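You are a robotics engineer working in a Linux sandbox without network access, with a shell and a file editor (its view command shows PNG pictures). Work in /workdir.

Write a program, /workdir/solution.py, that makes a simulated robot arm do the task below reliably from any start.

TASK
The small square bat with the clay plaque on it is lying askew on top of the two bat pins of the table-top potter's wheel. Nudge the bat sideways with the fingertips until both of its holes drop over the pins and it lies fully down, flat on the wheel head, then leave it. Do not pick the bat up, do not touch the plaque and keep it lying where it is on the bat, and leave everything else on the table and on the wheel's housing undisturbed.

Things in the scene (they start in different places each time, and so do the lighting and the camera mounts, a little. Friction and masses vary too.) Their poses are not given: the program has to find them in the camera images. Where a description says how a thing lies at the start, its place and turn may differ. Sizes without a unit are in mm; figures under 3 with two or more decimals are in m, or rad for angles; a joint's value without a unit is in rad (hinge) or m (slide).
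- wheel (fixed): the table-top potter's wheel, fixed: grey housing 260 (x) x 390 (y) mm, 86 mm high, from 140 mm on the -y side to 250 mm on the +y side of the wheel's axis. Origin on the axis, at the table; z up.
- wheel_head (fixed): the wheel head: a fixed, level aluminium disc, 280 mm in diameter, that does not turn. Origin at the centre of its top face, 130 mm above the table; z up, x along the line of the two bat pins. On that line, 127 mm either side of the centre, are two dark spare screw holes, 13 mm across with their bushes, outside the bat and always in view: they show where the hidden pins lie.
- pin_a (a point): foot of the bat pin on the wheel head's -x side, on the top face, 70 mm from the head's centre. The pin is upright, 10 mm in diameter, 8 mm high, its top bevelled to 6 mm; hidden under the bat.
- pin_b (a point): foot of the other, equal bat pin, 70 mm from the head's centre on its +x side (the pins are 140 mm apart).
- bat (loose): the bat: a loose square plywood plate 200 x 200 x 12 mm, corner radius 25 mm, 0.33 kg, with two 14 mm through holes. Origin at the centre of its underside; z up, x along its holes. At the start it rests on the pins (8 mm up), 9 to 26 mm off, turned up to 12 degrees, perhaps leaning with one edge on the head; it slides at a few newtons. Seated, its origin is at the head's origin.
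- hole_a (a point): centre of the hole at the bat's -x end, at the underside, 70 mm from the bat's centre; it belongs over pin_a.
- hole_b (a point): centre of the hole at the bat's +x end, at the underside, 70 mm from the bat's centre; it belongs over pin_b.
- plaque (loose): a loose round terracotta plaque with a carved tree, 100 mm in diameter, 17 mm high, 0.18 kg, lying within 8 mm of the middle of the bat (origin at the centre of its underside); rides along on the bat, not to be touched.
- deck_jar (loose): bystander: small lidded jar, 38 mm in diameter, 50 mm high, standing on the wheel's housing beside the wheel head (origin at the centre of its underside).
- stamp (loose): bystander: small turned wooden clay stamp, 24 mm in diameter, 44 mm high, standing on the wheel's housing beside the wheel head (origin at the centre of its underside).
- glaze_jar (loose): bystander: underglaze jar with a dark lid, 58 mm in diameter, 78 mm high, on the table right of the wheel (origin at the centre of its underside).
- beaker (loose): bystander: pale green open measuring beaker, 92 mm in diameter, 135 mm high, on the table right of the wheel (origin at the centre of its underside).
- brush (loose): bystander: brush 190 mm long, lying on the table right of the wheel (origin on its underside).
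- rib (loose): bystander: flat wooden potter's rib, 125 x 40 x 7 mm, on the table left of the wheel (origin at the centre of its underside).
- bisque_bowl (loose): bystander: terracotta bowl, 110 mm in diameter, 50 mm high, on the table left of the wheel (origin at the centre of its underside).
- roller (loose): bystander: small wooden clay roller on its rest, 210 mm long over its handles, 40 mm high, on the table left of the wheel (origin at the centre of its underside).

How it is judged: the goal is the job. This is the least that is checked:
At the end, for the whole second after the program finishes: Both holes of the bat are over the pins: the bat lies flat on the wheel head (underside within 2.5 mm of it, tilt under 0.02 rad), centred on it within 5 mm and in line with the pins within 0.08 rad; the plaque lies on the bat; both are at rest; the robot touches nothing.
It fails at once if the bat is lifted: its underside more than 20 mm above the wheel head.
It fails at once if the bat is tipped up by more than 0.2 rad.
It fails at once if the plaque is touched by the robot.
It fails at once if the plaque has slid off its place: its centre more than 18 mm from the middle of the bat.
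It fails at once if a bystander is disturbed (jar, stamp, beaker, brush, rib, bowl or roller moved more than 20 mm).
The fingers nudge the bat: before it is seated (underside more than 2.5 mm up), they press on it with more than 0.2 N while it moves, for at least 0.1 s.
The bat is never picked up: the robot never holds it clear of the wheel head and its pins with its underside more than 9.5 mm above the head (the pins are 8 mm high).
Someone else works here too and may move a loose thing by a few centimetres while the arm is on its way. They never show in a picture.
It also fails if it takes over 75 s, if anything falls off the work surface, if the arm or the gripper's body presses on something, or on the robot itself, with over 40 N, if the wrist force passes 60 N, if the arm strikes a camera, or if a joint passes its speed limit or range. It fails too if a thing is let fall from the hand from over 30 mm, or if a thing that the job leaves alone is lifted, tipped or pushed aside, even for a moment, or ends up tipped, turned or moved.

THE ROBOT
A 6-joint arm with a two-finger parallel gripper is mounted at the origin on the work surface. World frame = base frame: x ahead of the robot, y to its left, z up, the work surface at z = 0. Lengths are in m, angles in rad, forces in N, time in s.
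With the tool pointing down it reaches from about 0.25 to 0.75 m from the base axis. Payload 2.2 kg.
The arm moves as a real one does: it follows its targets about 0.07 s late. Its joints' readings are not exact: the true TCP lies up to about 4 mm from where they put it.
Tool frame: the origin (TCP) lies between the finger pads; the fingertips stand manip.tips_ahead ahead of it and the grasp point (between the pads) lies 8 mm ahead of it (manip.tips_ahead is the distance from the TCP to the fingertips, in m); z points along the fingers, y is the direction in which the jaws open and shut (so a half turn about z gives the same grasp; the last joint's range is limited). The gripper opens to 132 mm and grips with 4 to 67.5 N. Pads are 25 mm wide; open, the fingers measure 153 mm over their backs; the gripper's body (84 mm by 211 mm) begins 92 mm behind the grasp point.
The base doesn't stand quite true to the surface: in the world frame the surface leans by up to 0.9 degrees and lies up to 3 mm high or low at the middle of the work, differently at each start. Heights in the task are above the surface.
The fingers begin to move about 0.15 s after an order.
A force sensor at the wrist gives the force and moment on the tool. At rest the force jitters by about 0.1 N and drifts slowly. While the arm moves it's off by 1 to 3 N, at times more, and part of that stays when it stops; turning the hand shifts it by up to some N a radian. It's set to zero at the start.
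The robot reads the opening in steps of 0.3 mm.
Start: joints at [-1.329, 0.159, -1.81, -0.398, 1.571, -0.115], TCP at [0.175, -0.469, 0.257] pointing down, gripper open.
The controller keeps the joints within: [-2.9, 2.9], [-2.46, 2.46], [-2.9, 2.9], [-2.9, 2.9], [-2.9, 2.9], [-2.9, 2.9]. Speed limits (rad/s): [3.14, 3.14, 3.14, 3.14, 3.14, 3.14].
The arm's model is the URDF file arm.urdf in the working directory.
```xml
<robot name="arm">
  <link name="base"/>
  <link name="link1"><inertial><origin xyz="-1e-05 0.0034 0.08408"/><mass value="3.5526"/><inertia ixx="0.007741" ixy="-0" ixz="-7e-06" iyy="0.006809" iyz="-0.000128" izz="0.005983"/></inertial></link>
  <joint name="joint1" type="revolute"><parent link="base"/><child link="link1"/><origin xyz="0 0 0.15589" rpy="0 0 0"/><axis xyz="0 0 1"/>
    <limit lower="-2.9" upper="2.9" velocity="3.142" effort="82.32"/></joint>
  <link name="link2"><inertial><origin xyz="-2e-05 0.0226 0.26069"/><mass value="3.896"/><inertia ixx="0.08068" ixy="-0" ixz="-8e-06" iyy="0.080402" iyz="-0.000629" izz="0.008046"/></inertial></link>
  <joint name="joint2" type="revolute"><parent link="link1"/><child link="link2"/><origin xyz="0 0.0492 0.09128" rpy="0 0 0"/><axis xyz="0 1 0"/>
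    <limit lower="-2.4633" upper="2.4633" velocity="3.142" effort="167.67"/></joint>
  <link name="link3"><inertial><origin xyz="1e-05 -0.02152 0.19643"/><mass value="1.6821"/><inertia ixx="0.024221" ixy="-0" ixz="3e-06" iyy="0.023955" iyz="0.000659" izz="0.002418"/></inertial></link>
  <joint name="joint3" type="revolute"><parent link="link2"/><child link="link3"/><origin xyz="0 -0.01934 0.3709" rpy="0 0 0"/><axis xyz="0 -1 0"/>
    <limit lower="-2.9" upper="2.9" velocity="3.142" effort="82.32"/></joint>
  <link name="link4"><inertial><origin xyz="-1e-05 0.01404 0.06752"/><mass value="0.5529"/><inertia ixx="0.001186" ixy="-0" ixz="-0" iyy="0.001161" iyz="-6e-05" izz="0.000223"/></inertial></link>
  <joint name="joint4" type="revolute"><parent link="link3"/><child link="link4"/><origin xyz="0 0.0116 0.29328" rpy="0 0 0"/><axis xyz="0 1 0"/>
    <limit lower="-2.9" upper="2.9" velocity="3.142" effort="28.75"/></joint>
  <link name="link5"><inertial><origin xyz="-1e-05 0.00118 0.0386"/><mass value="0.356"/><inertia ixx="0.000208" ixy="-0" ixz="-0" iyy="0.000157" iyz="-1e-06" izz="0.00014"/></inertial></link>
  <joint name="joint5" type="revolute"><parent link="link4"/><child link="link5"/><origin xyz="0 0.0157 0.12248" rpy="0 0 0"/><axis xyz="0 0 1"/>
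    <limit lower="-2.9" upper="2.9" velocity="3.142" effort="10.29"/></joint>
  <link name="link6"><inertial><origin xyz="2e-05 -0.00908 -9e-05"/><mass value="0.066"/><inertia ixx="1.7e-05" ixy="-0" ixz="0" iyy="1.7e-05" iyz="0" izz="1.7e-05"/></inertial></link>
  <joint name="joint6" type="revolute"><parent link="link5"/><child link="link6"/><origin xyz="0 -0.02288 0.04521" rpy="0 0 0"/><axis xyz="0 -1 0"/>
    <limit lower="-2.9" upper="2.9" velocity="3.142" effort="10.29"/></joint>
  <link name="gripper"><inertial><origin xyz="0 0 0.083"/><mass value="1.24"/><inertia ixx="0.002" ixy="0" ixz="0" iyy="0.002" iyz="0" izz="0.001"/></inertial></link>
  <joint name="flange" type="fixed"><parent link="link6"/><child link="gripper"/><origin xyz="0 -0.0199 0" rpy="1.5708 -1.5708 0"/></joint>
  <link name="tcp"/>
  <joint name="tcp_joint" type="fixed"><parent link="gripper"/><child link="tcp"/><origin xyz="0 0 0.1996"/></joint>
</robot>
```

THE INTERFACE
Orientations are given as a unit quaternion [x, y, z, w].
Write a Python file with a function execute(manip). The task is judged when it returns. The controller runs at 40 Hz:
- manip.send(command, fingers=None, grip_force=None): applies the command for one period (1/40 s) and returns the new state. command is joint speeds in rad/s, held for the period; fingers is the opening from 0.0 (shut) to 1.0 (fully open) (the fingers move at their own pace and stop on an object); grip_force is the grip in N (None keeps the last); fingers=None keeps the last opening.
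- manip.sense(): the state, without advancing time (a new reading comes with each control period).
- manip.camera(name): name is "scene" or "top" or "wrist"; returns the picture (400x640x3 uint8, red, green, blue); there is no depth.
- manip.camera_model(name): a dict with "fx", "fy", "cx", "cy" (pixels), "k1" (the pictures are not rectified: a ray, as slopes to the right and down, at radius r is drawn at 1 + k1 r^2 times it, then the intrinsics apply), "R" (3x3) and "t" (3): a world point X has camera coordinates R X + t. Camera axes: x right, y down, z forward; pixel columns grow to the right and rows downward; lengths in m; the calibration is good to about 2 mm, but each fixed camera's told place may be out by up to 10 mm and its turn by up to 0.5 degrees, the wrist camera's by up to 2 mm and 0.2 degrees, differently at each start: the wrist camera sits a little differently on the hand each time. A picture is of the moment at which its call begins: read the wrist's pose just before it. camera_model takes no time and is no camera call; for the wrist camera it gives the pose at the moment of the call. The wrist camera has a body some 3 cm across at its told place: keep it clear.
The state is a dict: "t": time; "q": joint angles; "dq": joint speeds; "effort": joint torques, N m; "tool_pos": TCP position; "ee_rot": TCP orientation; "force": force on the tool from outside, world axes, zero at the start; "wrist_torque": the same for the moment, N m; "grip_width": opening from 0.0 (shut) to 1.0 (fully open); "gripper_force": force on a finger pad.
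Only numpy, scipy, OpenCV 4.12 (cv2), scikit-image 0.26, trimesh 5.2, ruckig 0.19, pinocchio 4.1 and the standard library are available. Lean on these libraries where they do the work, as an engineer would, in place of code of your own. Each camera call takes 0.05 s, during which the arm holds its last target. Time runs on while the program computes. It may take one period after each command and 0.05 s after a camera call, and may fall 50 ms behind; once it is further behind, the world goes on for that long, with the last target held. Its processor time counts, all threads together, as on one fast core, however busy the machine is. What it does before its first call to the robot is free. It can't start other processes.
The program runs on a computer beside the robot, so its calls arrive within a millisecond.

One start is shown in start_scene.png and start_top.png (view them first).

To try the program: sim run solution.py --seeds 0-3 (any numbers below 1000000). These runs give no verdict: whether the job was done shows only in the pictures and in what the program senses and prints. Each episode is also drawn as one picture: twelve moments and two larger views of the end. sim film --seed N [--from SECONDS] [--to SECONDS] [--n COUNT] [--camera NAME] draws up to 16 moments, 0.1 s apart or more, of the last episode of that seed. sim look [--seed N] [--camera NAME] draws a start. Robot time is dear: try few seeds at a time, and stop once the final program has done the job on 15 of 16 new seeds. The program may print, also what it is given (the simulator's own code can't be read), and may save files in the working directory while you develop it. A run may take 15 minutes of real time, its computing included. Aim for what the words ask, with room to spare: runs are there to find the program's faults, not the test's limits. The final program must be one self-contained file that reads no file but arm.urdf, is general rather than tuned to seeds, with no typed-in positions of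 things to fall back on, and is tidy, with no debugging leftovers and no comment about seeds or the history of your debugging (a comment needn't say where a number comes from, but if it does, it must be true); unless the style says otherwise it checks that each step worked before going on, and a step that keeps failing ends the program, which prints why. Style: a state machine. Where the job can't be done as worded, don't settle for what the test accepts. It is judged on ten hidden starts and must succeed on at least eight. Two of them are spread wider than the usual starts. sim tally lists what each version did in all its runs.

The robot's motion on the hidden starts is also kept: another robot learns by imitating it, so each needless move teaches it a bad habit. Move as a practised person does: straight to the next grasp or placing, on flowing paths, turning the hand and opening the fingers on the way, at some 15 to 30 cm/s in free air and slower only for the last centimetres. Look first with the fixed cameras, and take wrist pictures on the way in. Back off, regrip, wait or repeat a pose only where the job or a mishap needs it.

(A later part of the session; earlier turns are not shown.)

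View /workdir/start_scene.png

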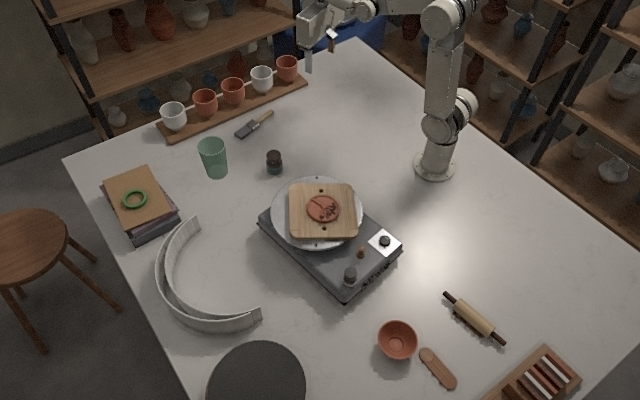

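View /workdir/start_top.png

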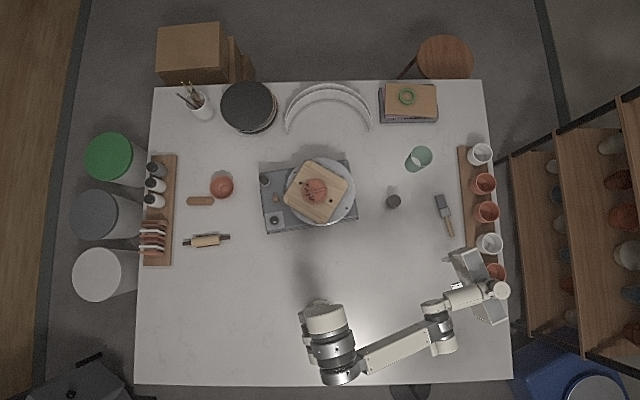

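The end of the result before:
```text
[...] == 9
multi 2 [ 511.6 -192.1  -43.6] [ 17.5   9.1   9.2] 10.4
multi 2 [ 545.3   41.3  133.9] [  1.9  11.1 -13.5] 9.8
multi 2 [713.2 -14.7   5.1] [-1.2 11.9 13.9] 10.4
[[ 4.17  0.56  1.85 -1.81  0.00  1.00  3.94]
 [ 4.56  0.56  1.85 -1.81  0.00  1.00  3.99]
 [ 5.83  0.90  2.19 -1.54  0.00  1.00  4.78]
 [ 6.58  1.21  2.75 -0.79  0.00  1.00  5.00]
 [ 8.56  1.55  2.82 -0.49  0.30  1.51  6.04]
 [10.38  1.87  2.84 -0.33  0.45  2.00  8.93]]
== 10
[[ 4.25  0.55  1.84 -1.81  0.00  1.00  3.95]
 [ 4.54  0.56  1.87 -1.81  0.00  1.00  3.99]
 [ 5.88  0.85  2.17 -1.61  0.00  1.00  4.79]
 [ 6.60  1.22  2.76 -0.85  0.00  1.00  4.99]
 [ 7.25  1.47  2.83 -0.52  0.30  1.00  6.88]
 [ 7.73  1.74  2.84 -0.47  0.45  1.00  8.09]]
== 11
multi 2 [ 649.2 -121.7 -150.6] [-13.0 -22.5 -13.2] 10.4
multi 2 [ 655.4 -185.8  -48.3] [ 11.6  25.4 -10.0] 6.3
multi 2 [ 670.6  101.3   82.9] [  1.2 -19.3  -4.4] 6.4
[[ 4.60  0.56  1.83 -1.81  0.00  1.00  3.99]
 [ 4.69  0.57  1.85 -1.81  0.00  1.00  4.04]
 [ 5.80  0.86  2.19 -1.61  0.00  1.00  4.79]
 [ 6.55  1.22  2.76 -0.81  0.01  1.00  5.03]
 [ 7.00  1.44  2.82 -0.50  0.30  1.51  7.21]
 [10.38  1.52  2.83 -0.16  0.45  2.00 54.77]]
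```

```bash
cd /workdir && sim run solution.py --seeds 6000-6007 2>&1 | tail -n 120
```

```text
seed 6000: ran (7.88 s, 0.08 s of it while the program computed)
  peaks (forces smoothed over 0.04 s; joint_speed as a share of its limit): {'wrist_N': 3.23, 'joint_speed': 0.24}
  printed:
     0.00 s  look
     0.18 s  plan
     0.18 s  approach
     2.43 s  descend
     3.63 s  nudge
     5.58 s  release
    the bat is seated on both pins
seed 6001: ran (7.75 s)
  peaks (forces smoothed over 0.04 s; joint_speed as a share of its limit): {'wrist_N': 3.19, 'joint_speed': 0.21}
  printed:
     0.00 s  look
     0.10 s  plan
     0.10 s  approach
     2.33 s  descend
     3.50 s  nudge
     5.45 s  release
    the bat is seated on both pins
seed 6002: ran (7.35 s, 0.1 s of it while the program computed)
  peaks (forces smoothed over 0.04 s; joint_speed as a share of its limit): {'wrist_N': 3.24, 'joint_speed': 0.2}
  printed:
     0.00 s  look
     0.20 s  plan
     0.20 s  approach
     2.60 s  descend
     3.73 s  nudge
     5.00 s  release
    the bat is seated on both pins
seed 6003: ran (7.82 s, 0.09 s of it while the program computed)
  peaks (forces smoothed over 0.04 s; joint_speed as a share of its limit): {'wrist_N': 3.34, 'joint_speed': 0.28}
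  printed:
     0.00 s  look
     0.19 s  plan
     0.19 s  approach
     2.79 s  descend
     3.99 s  nudge
     5.54 s  release
    the bat is seated on both pins
seed 6004: ran (7.35 s)
  peaks (forces smoothed over 0.04 s; joint_speed as a share of its limit): {'wrist_N': 2.62, 'joint_speed': 0.39}
  printed:
     0.00 s  look
     0.10 s  plan
     0.10 s  approach
     2.38 s  descend
     3.50 s  nudge
     5.05 s  release
    the bat is seated on both pins
seed 6005: ran (7.68 s, 0.06 s of it while the program computed)
  peaks (forces smoothed over 0.04 s; joint_speed as a share of its limit): {'wrist_N': 3.16, 'joint_speed': 0.31}
  printed:
     0.00 s  look
     0.16 s  plan
     0.16 s  approach
     2.43 s  descend
     3.58 s  nudge
     5.33 s  release
    the bat is seated on both pins
seed 6006: ran (8.02 s)
  peaks (forces smoothed over 0.04 s; joint_speed as a share of its limit): {'wrist_N': 3.07, 'joint_speed': 0.21}
  printed:
     0.00 s  look
     0.10 s  plan
     0.10 s  approach
     2.58 s  descend
     3.75 s  nudge
     5.70 s  release
    the bat is seated on both pins
seed 6007: ran (7.46 s, 0.08 s of it while the program computed)
  peaks (forces smoothed over 0.04 s; joint_speed as a share of its limit): {'wrist_N': 3.06, 'joint_speed': 0.23}
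  printed:
     0.00 s  look
     0.18 s  plan
     0.18 s  approach
     2.38 s  descend
     3.56 s  nudge
     5.11 s  release
    the bat is seated on both pins
seed 6000 drawn, picture: /workdir/pics/film_51_6000.png
seed 6001 drawn, picture: /workdir/pics/film_51_6001.png
seed 6002 drawn, picture: /workdir/pics/film_51_6002.png
seed 6003 drawn, picture: /workdir/pics/film_51_6003.png
seed 6004 drawn, picture: /workdir/pics/film_51_6004.png
seed 6005 drawn, picture: /workdir/pics/film_51_6005.png
seed 6006 drawn, picture: /workdir/pics/film_51_6006.png
seed 6007 drawn, picture: /workdir/pics/film_51_6007.png
8 run
```

```bash
cd /workdir && sim run solution.py --seeds 6008-6015 2>&1 | tail -n 120
```

```bash
cd /workdir && cat > dev/ends.py <<'E'
import sys,glob,cv2,numpy as np
T=[]
for s in range(int(sys.argv[1]),int(sys.argv[1])+8):
    im=cv2.imread(sorted(glob.glob(f'pics/film_*_{s}.png'))[-1])[675:,:600].copy()
    cv2.putText(im,str(s),(480,430),0,1,(0,255,255),2);T.append(im)
cv2.imwrite(sys.argv[2],np.vstack([np.hstack(T[:3]),np.hstack(T[3:6]),np.hstack(T[6:]+[0*T[0]])]))
E
python dev/ends.py 6000 /tmp/e1.png; python dev/ends.py 6008 /tmp/e2.png
```

```text
seed 6008: ran (7.72 s, 0.07 s of it while the program computed)
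  peaks (forces smoothed over 0.04 s; joint_speed as a share of its limit): {'wrist_N': 3.4, 'joint_speed': 0.27}
  printed:
     0.00 s  look
     0.17 s  plan
     0.17 s  approach
     2.67 s  descend
     3.80 s  nudge
     5.35 s  release
    the bat is seated on both pins
seed 6009: ran (7.77 s)
  peaks (forces smoothed over 0.04 s; joint_speed as a share of its limit): {'wrist_N': 3.21, 'joint_speed': 0.23}
  printed:
     0.00 s  look
     0.10 s  plan
     0.10 s  approach
     2.55 s  descend
     3.70 s  nudge
     5.45 s  release
    the bat is seated on both pins
seed 6010: ran (7.52 s, 0.05 s of it while the program computed)
  peaks (forces smoothed over 0.04 s; joint_speed as a share of its limit): {'wrist_N': 3.39, 'joint_speed': 0.42}
  printed:
     0.00 s  look
     0.15 s  plan
     0.15 s  approach
     2.48 s  descend
     3.65 s  nudge
     5.20 s  release
    the bat is seated on both pins
seed 6011: ran (8.15 s)
  peaks (forces smoothed over 0.04 s; joint_speed as a share of its limit): {'wrist_N': 2.97, 'joint_speed': 0.41}
  printed:
     0.00 s  look
     0.10 s  plan
     0.10 s  approach
     2.73 s  descend
     3.88 s  nudge
     5.83 s  release
    the bat is seated on both pins
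seed 6012: ran (7.07 s)
  peaks (forces smoothed over 0.04 s; joint_speed as a share of its limit): {'wrist_N': 3.19, 'joint_speed': 0.21}
  printed:
     0.00 s  look
     0.10 s  plan
     0.10 s  approach
     1.95 s  descend
     3.15 s  nudge
     4.70 s  release
    the bat is seated on both pins
seed 6013: ran (9.28 s, 0.06 s of it while the program computed)
  peaks (forces smoothed over 0.04 s; joint_speed as a share of its limit): {'wrist_N': 8.07, 'joint_speed': 0.26}
  printed:
     0.00 s  look
     0.16 s  plan
     0.16 s  approach
     3.48 s  descend
     4.66 s  nudge
     6.96 s  release
    the bat is seated on both pins
seed 6014: ran (8.11 s, 0.08 s of it while the program computed)
  peaks (forces smoothed over 0.04 s; joint_speed as a share of its limit): {'wrist_N': 3.28, 'joint_speed': 0.35}
  printed:
     0.00 s  look
     0.18 s  plan
     0.18 s  approach
     2.93 s  descend
     4.13 s  nudge
     5.68 s  release
    the bat is seated on both pins
seed 6015: ran (7.65 s)
  peaks (forces smoothed over 0.04 s; joint_speed as a share of its limit): {'wrist_N': 3.34, 'joint_speed': 0.38}
  printed:
     0.00 s  look
     0.10 s  plan
     0.10 s  approach
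     2.65 s  descend
     3.83 s  nudge
     5.38 s  release
    the bat is seated on both pins
seed 6008 drawn, picture: /workdir/pics/film_59_6008.png
seed 6009 drawn, picture: /workdir/pics/film_59_6009.png
seed 6010 drawn, picture: /workdir/pics/film_59_6010.png
seed 6011 drawn, picture: /workdir/pics/film_59_6011.png
seed 6012 drawn, picture: /workdir/pics/film_59_6012.png
seed 6013 drawn, picture: /workdir/pics/film_59_6013.png
seed 6014 drawn, picture: /workdir/pics/film_59_6014.png
seed 6015 drawn, picture: /workdir/pics/film_59_6015.png
8 run
```

View /tmp/e1.png

View /tmp/e2.png

View /workdir/pics/film_59_6013.png

```bash
cd /workdir && sim tally | tail -n 4
```

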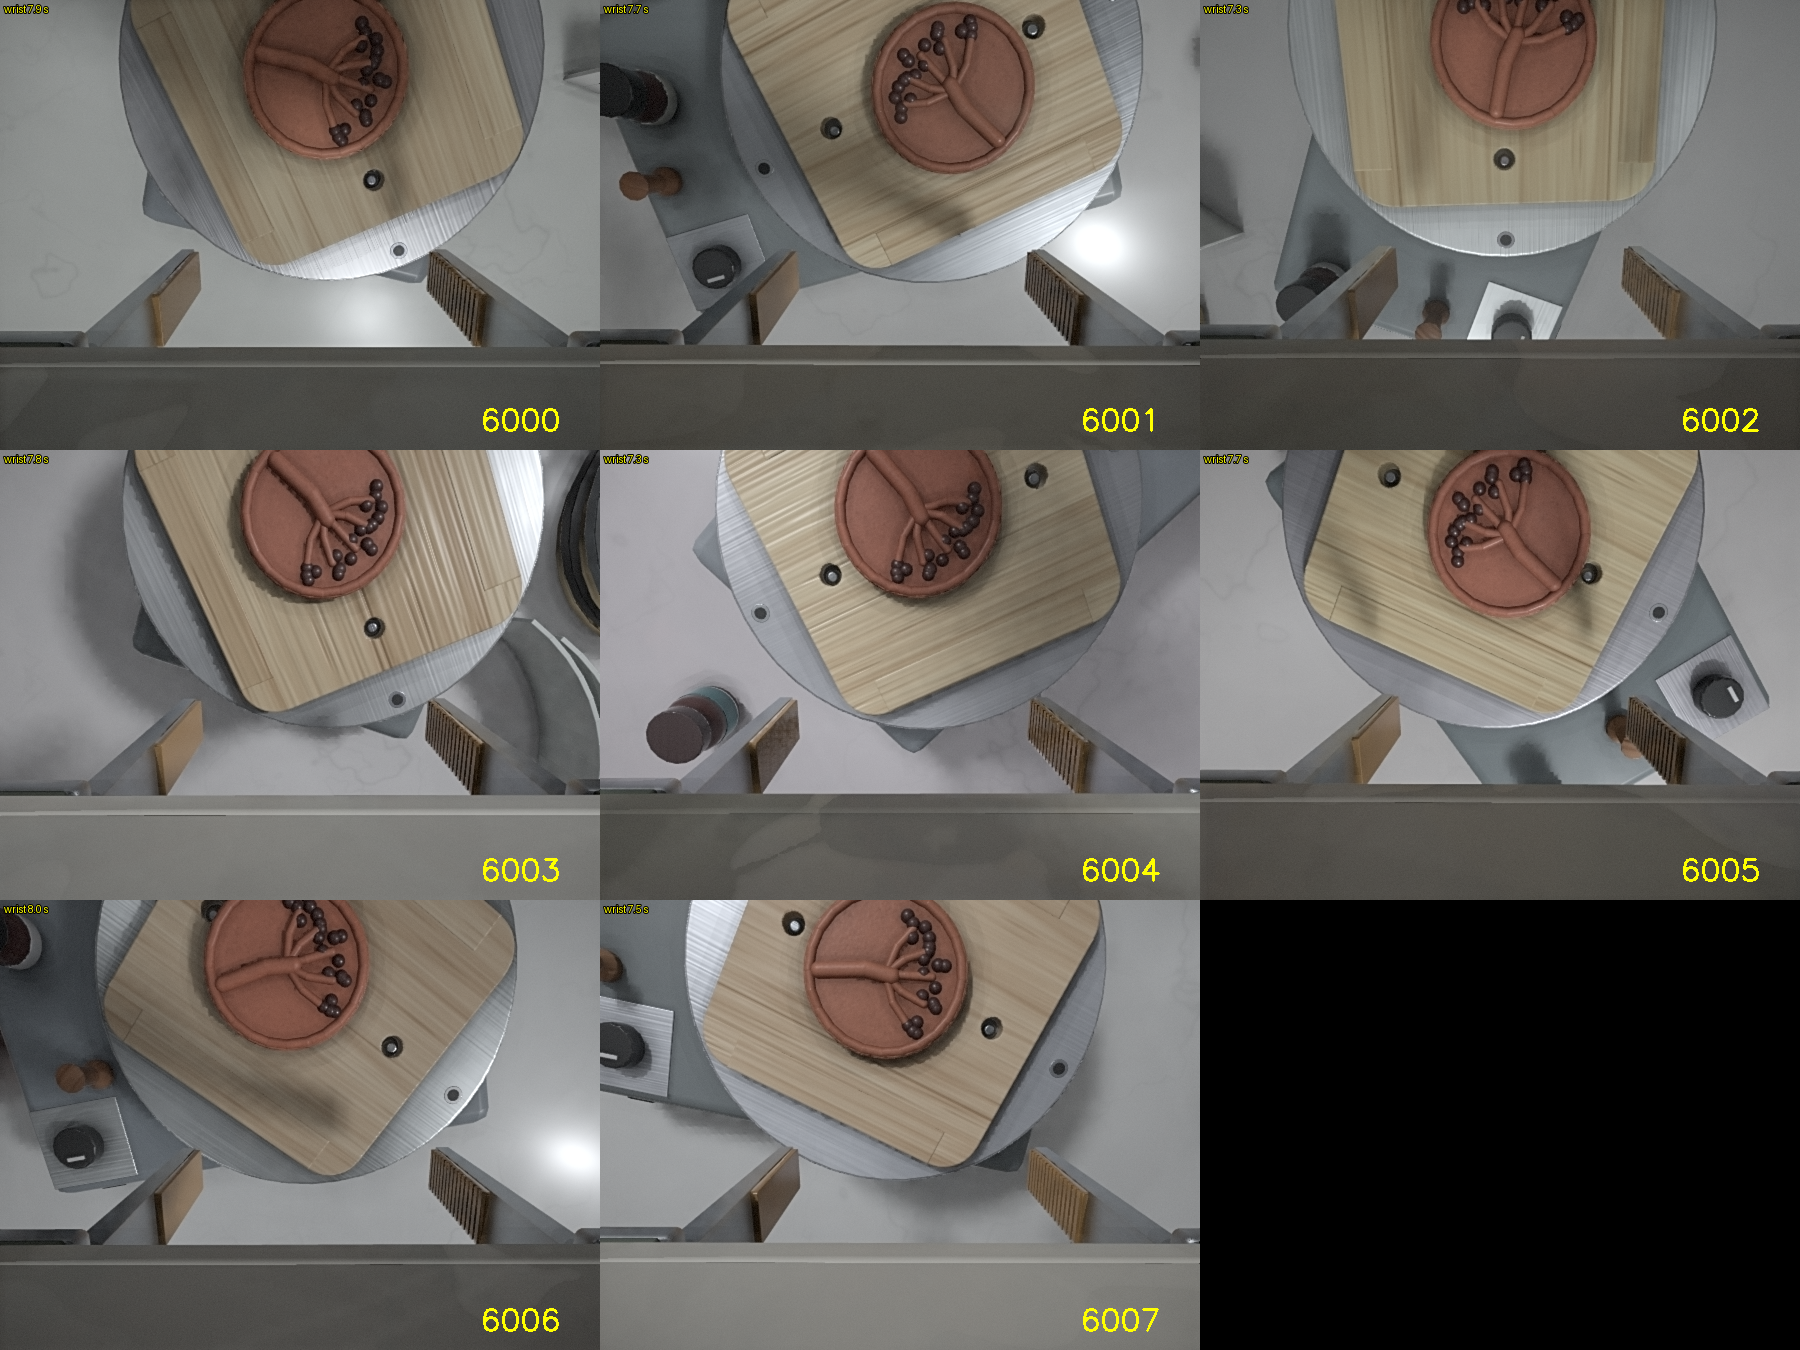

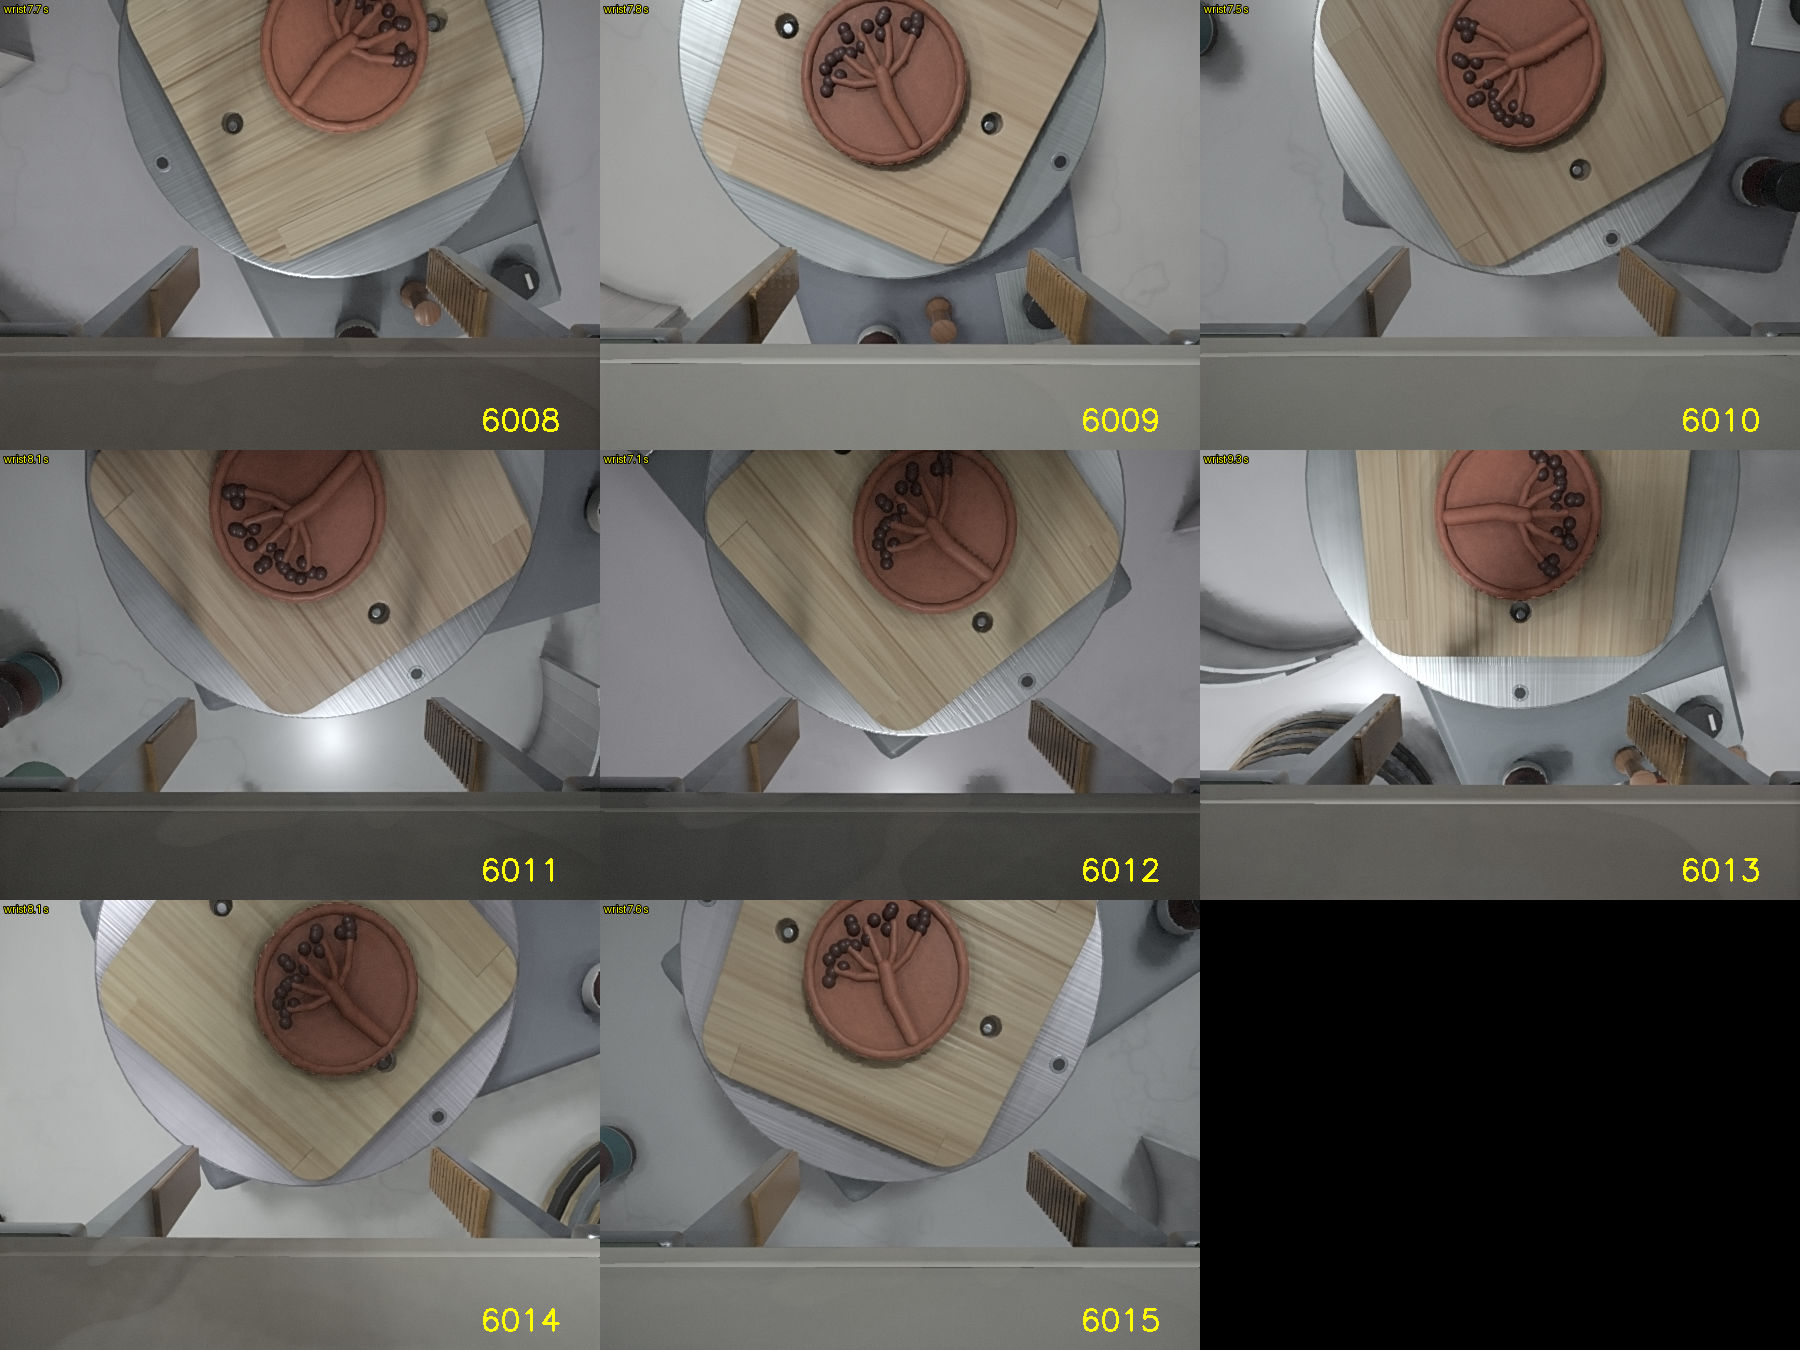

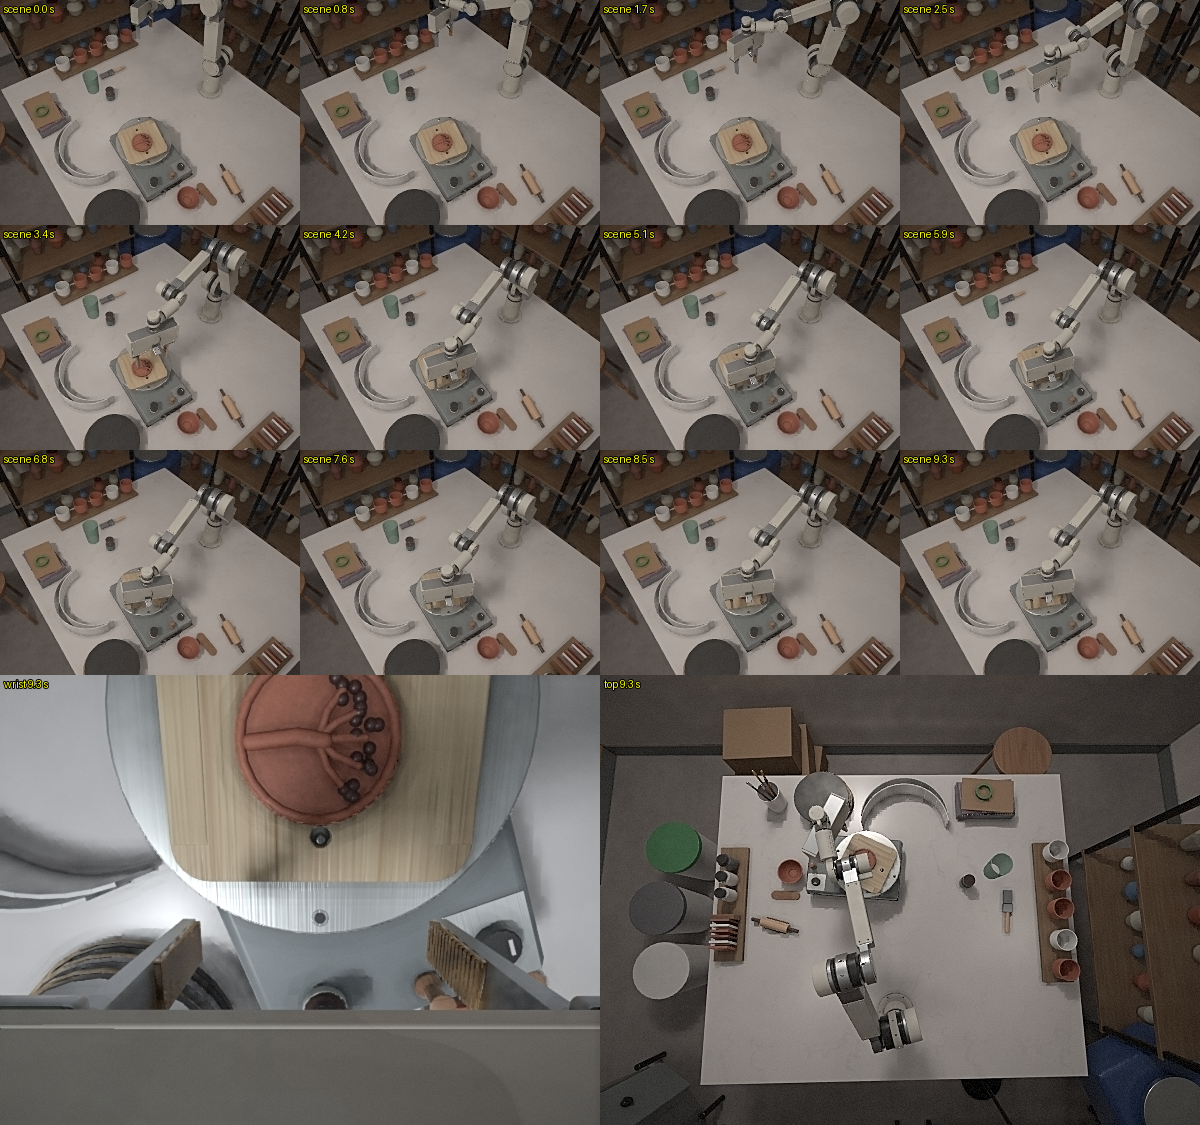

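```text
version 9, solution.py: 8 runs, on seeds 5000-5007; peak wrist force 7 N, highest fall 1 mm, largest shift of a thing to be left alone 0 mm
version 10, dev/run.py: 3 runs, on seeds 5000-5001,5004; peak wrist force 7 N, highest fall 0 mm, largest shift of a thing to be left alone 0 mm
version 11, dev/run.py: 3 runs, on seeds 5000-5001,5004; peak wrist force 3 N, highest fall 1 mm, largest shift of a thing to be left alone 0 mm
version 12, solution.py as it stands: 16 runs, on seeds 6000-6015; peak wrist force 8 N, highest fall 2 mm, largest shift of a thing to be left alone 0 mm
```

```bash
cd /workdir && sim film --seed 6013 --from 4.6 --to 7.2 --n 12 --camera wrist; sim film --seed 6014 --from 3.9 --to 6.1 --n 9 --camera wrist
```

```text
picture: /workdir/pics/part_0_6013.png
picture: /workdir/pics/part_1_6014.png
```

View /workdir/pics/part_0_6013.png

View /workdir/pics/part_1_6014.png

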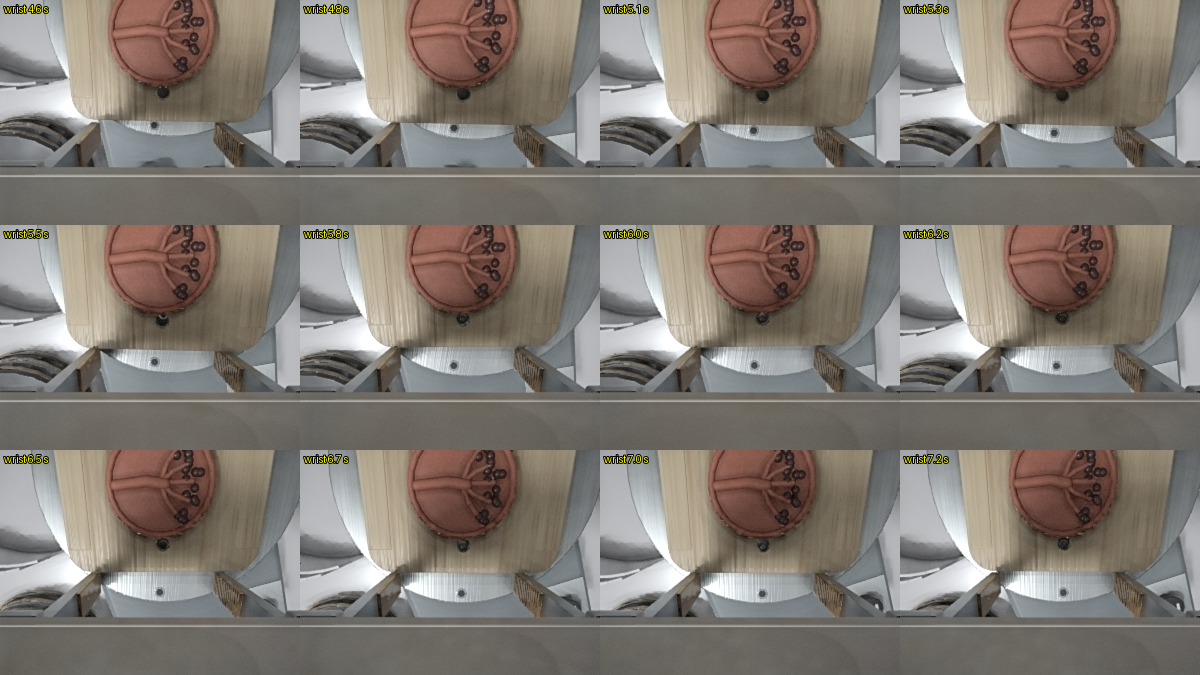

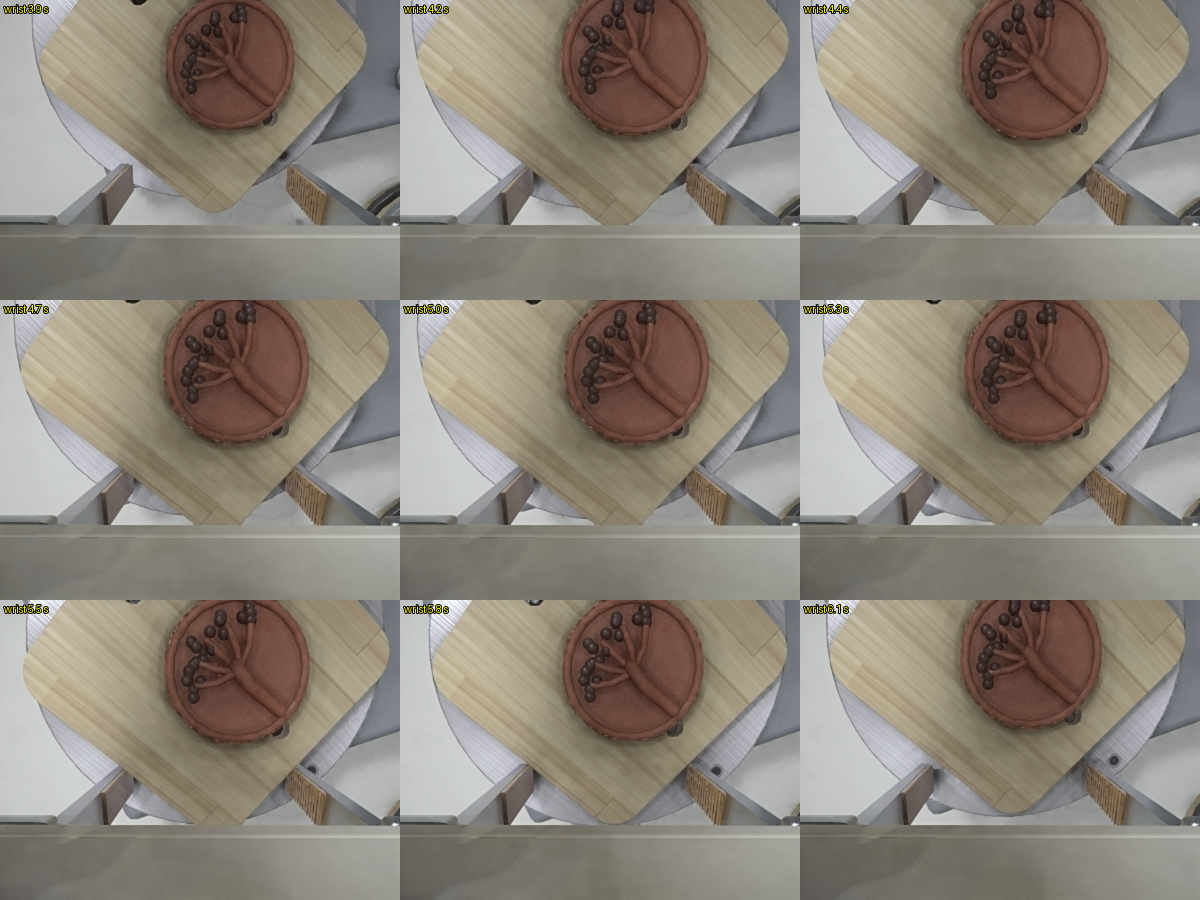

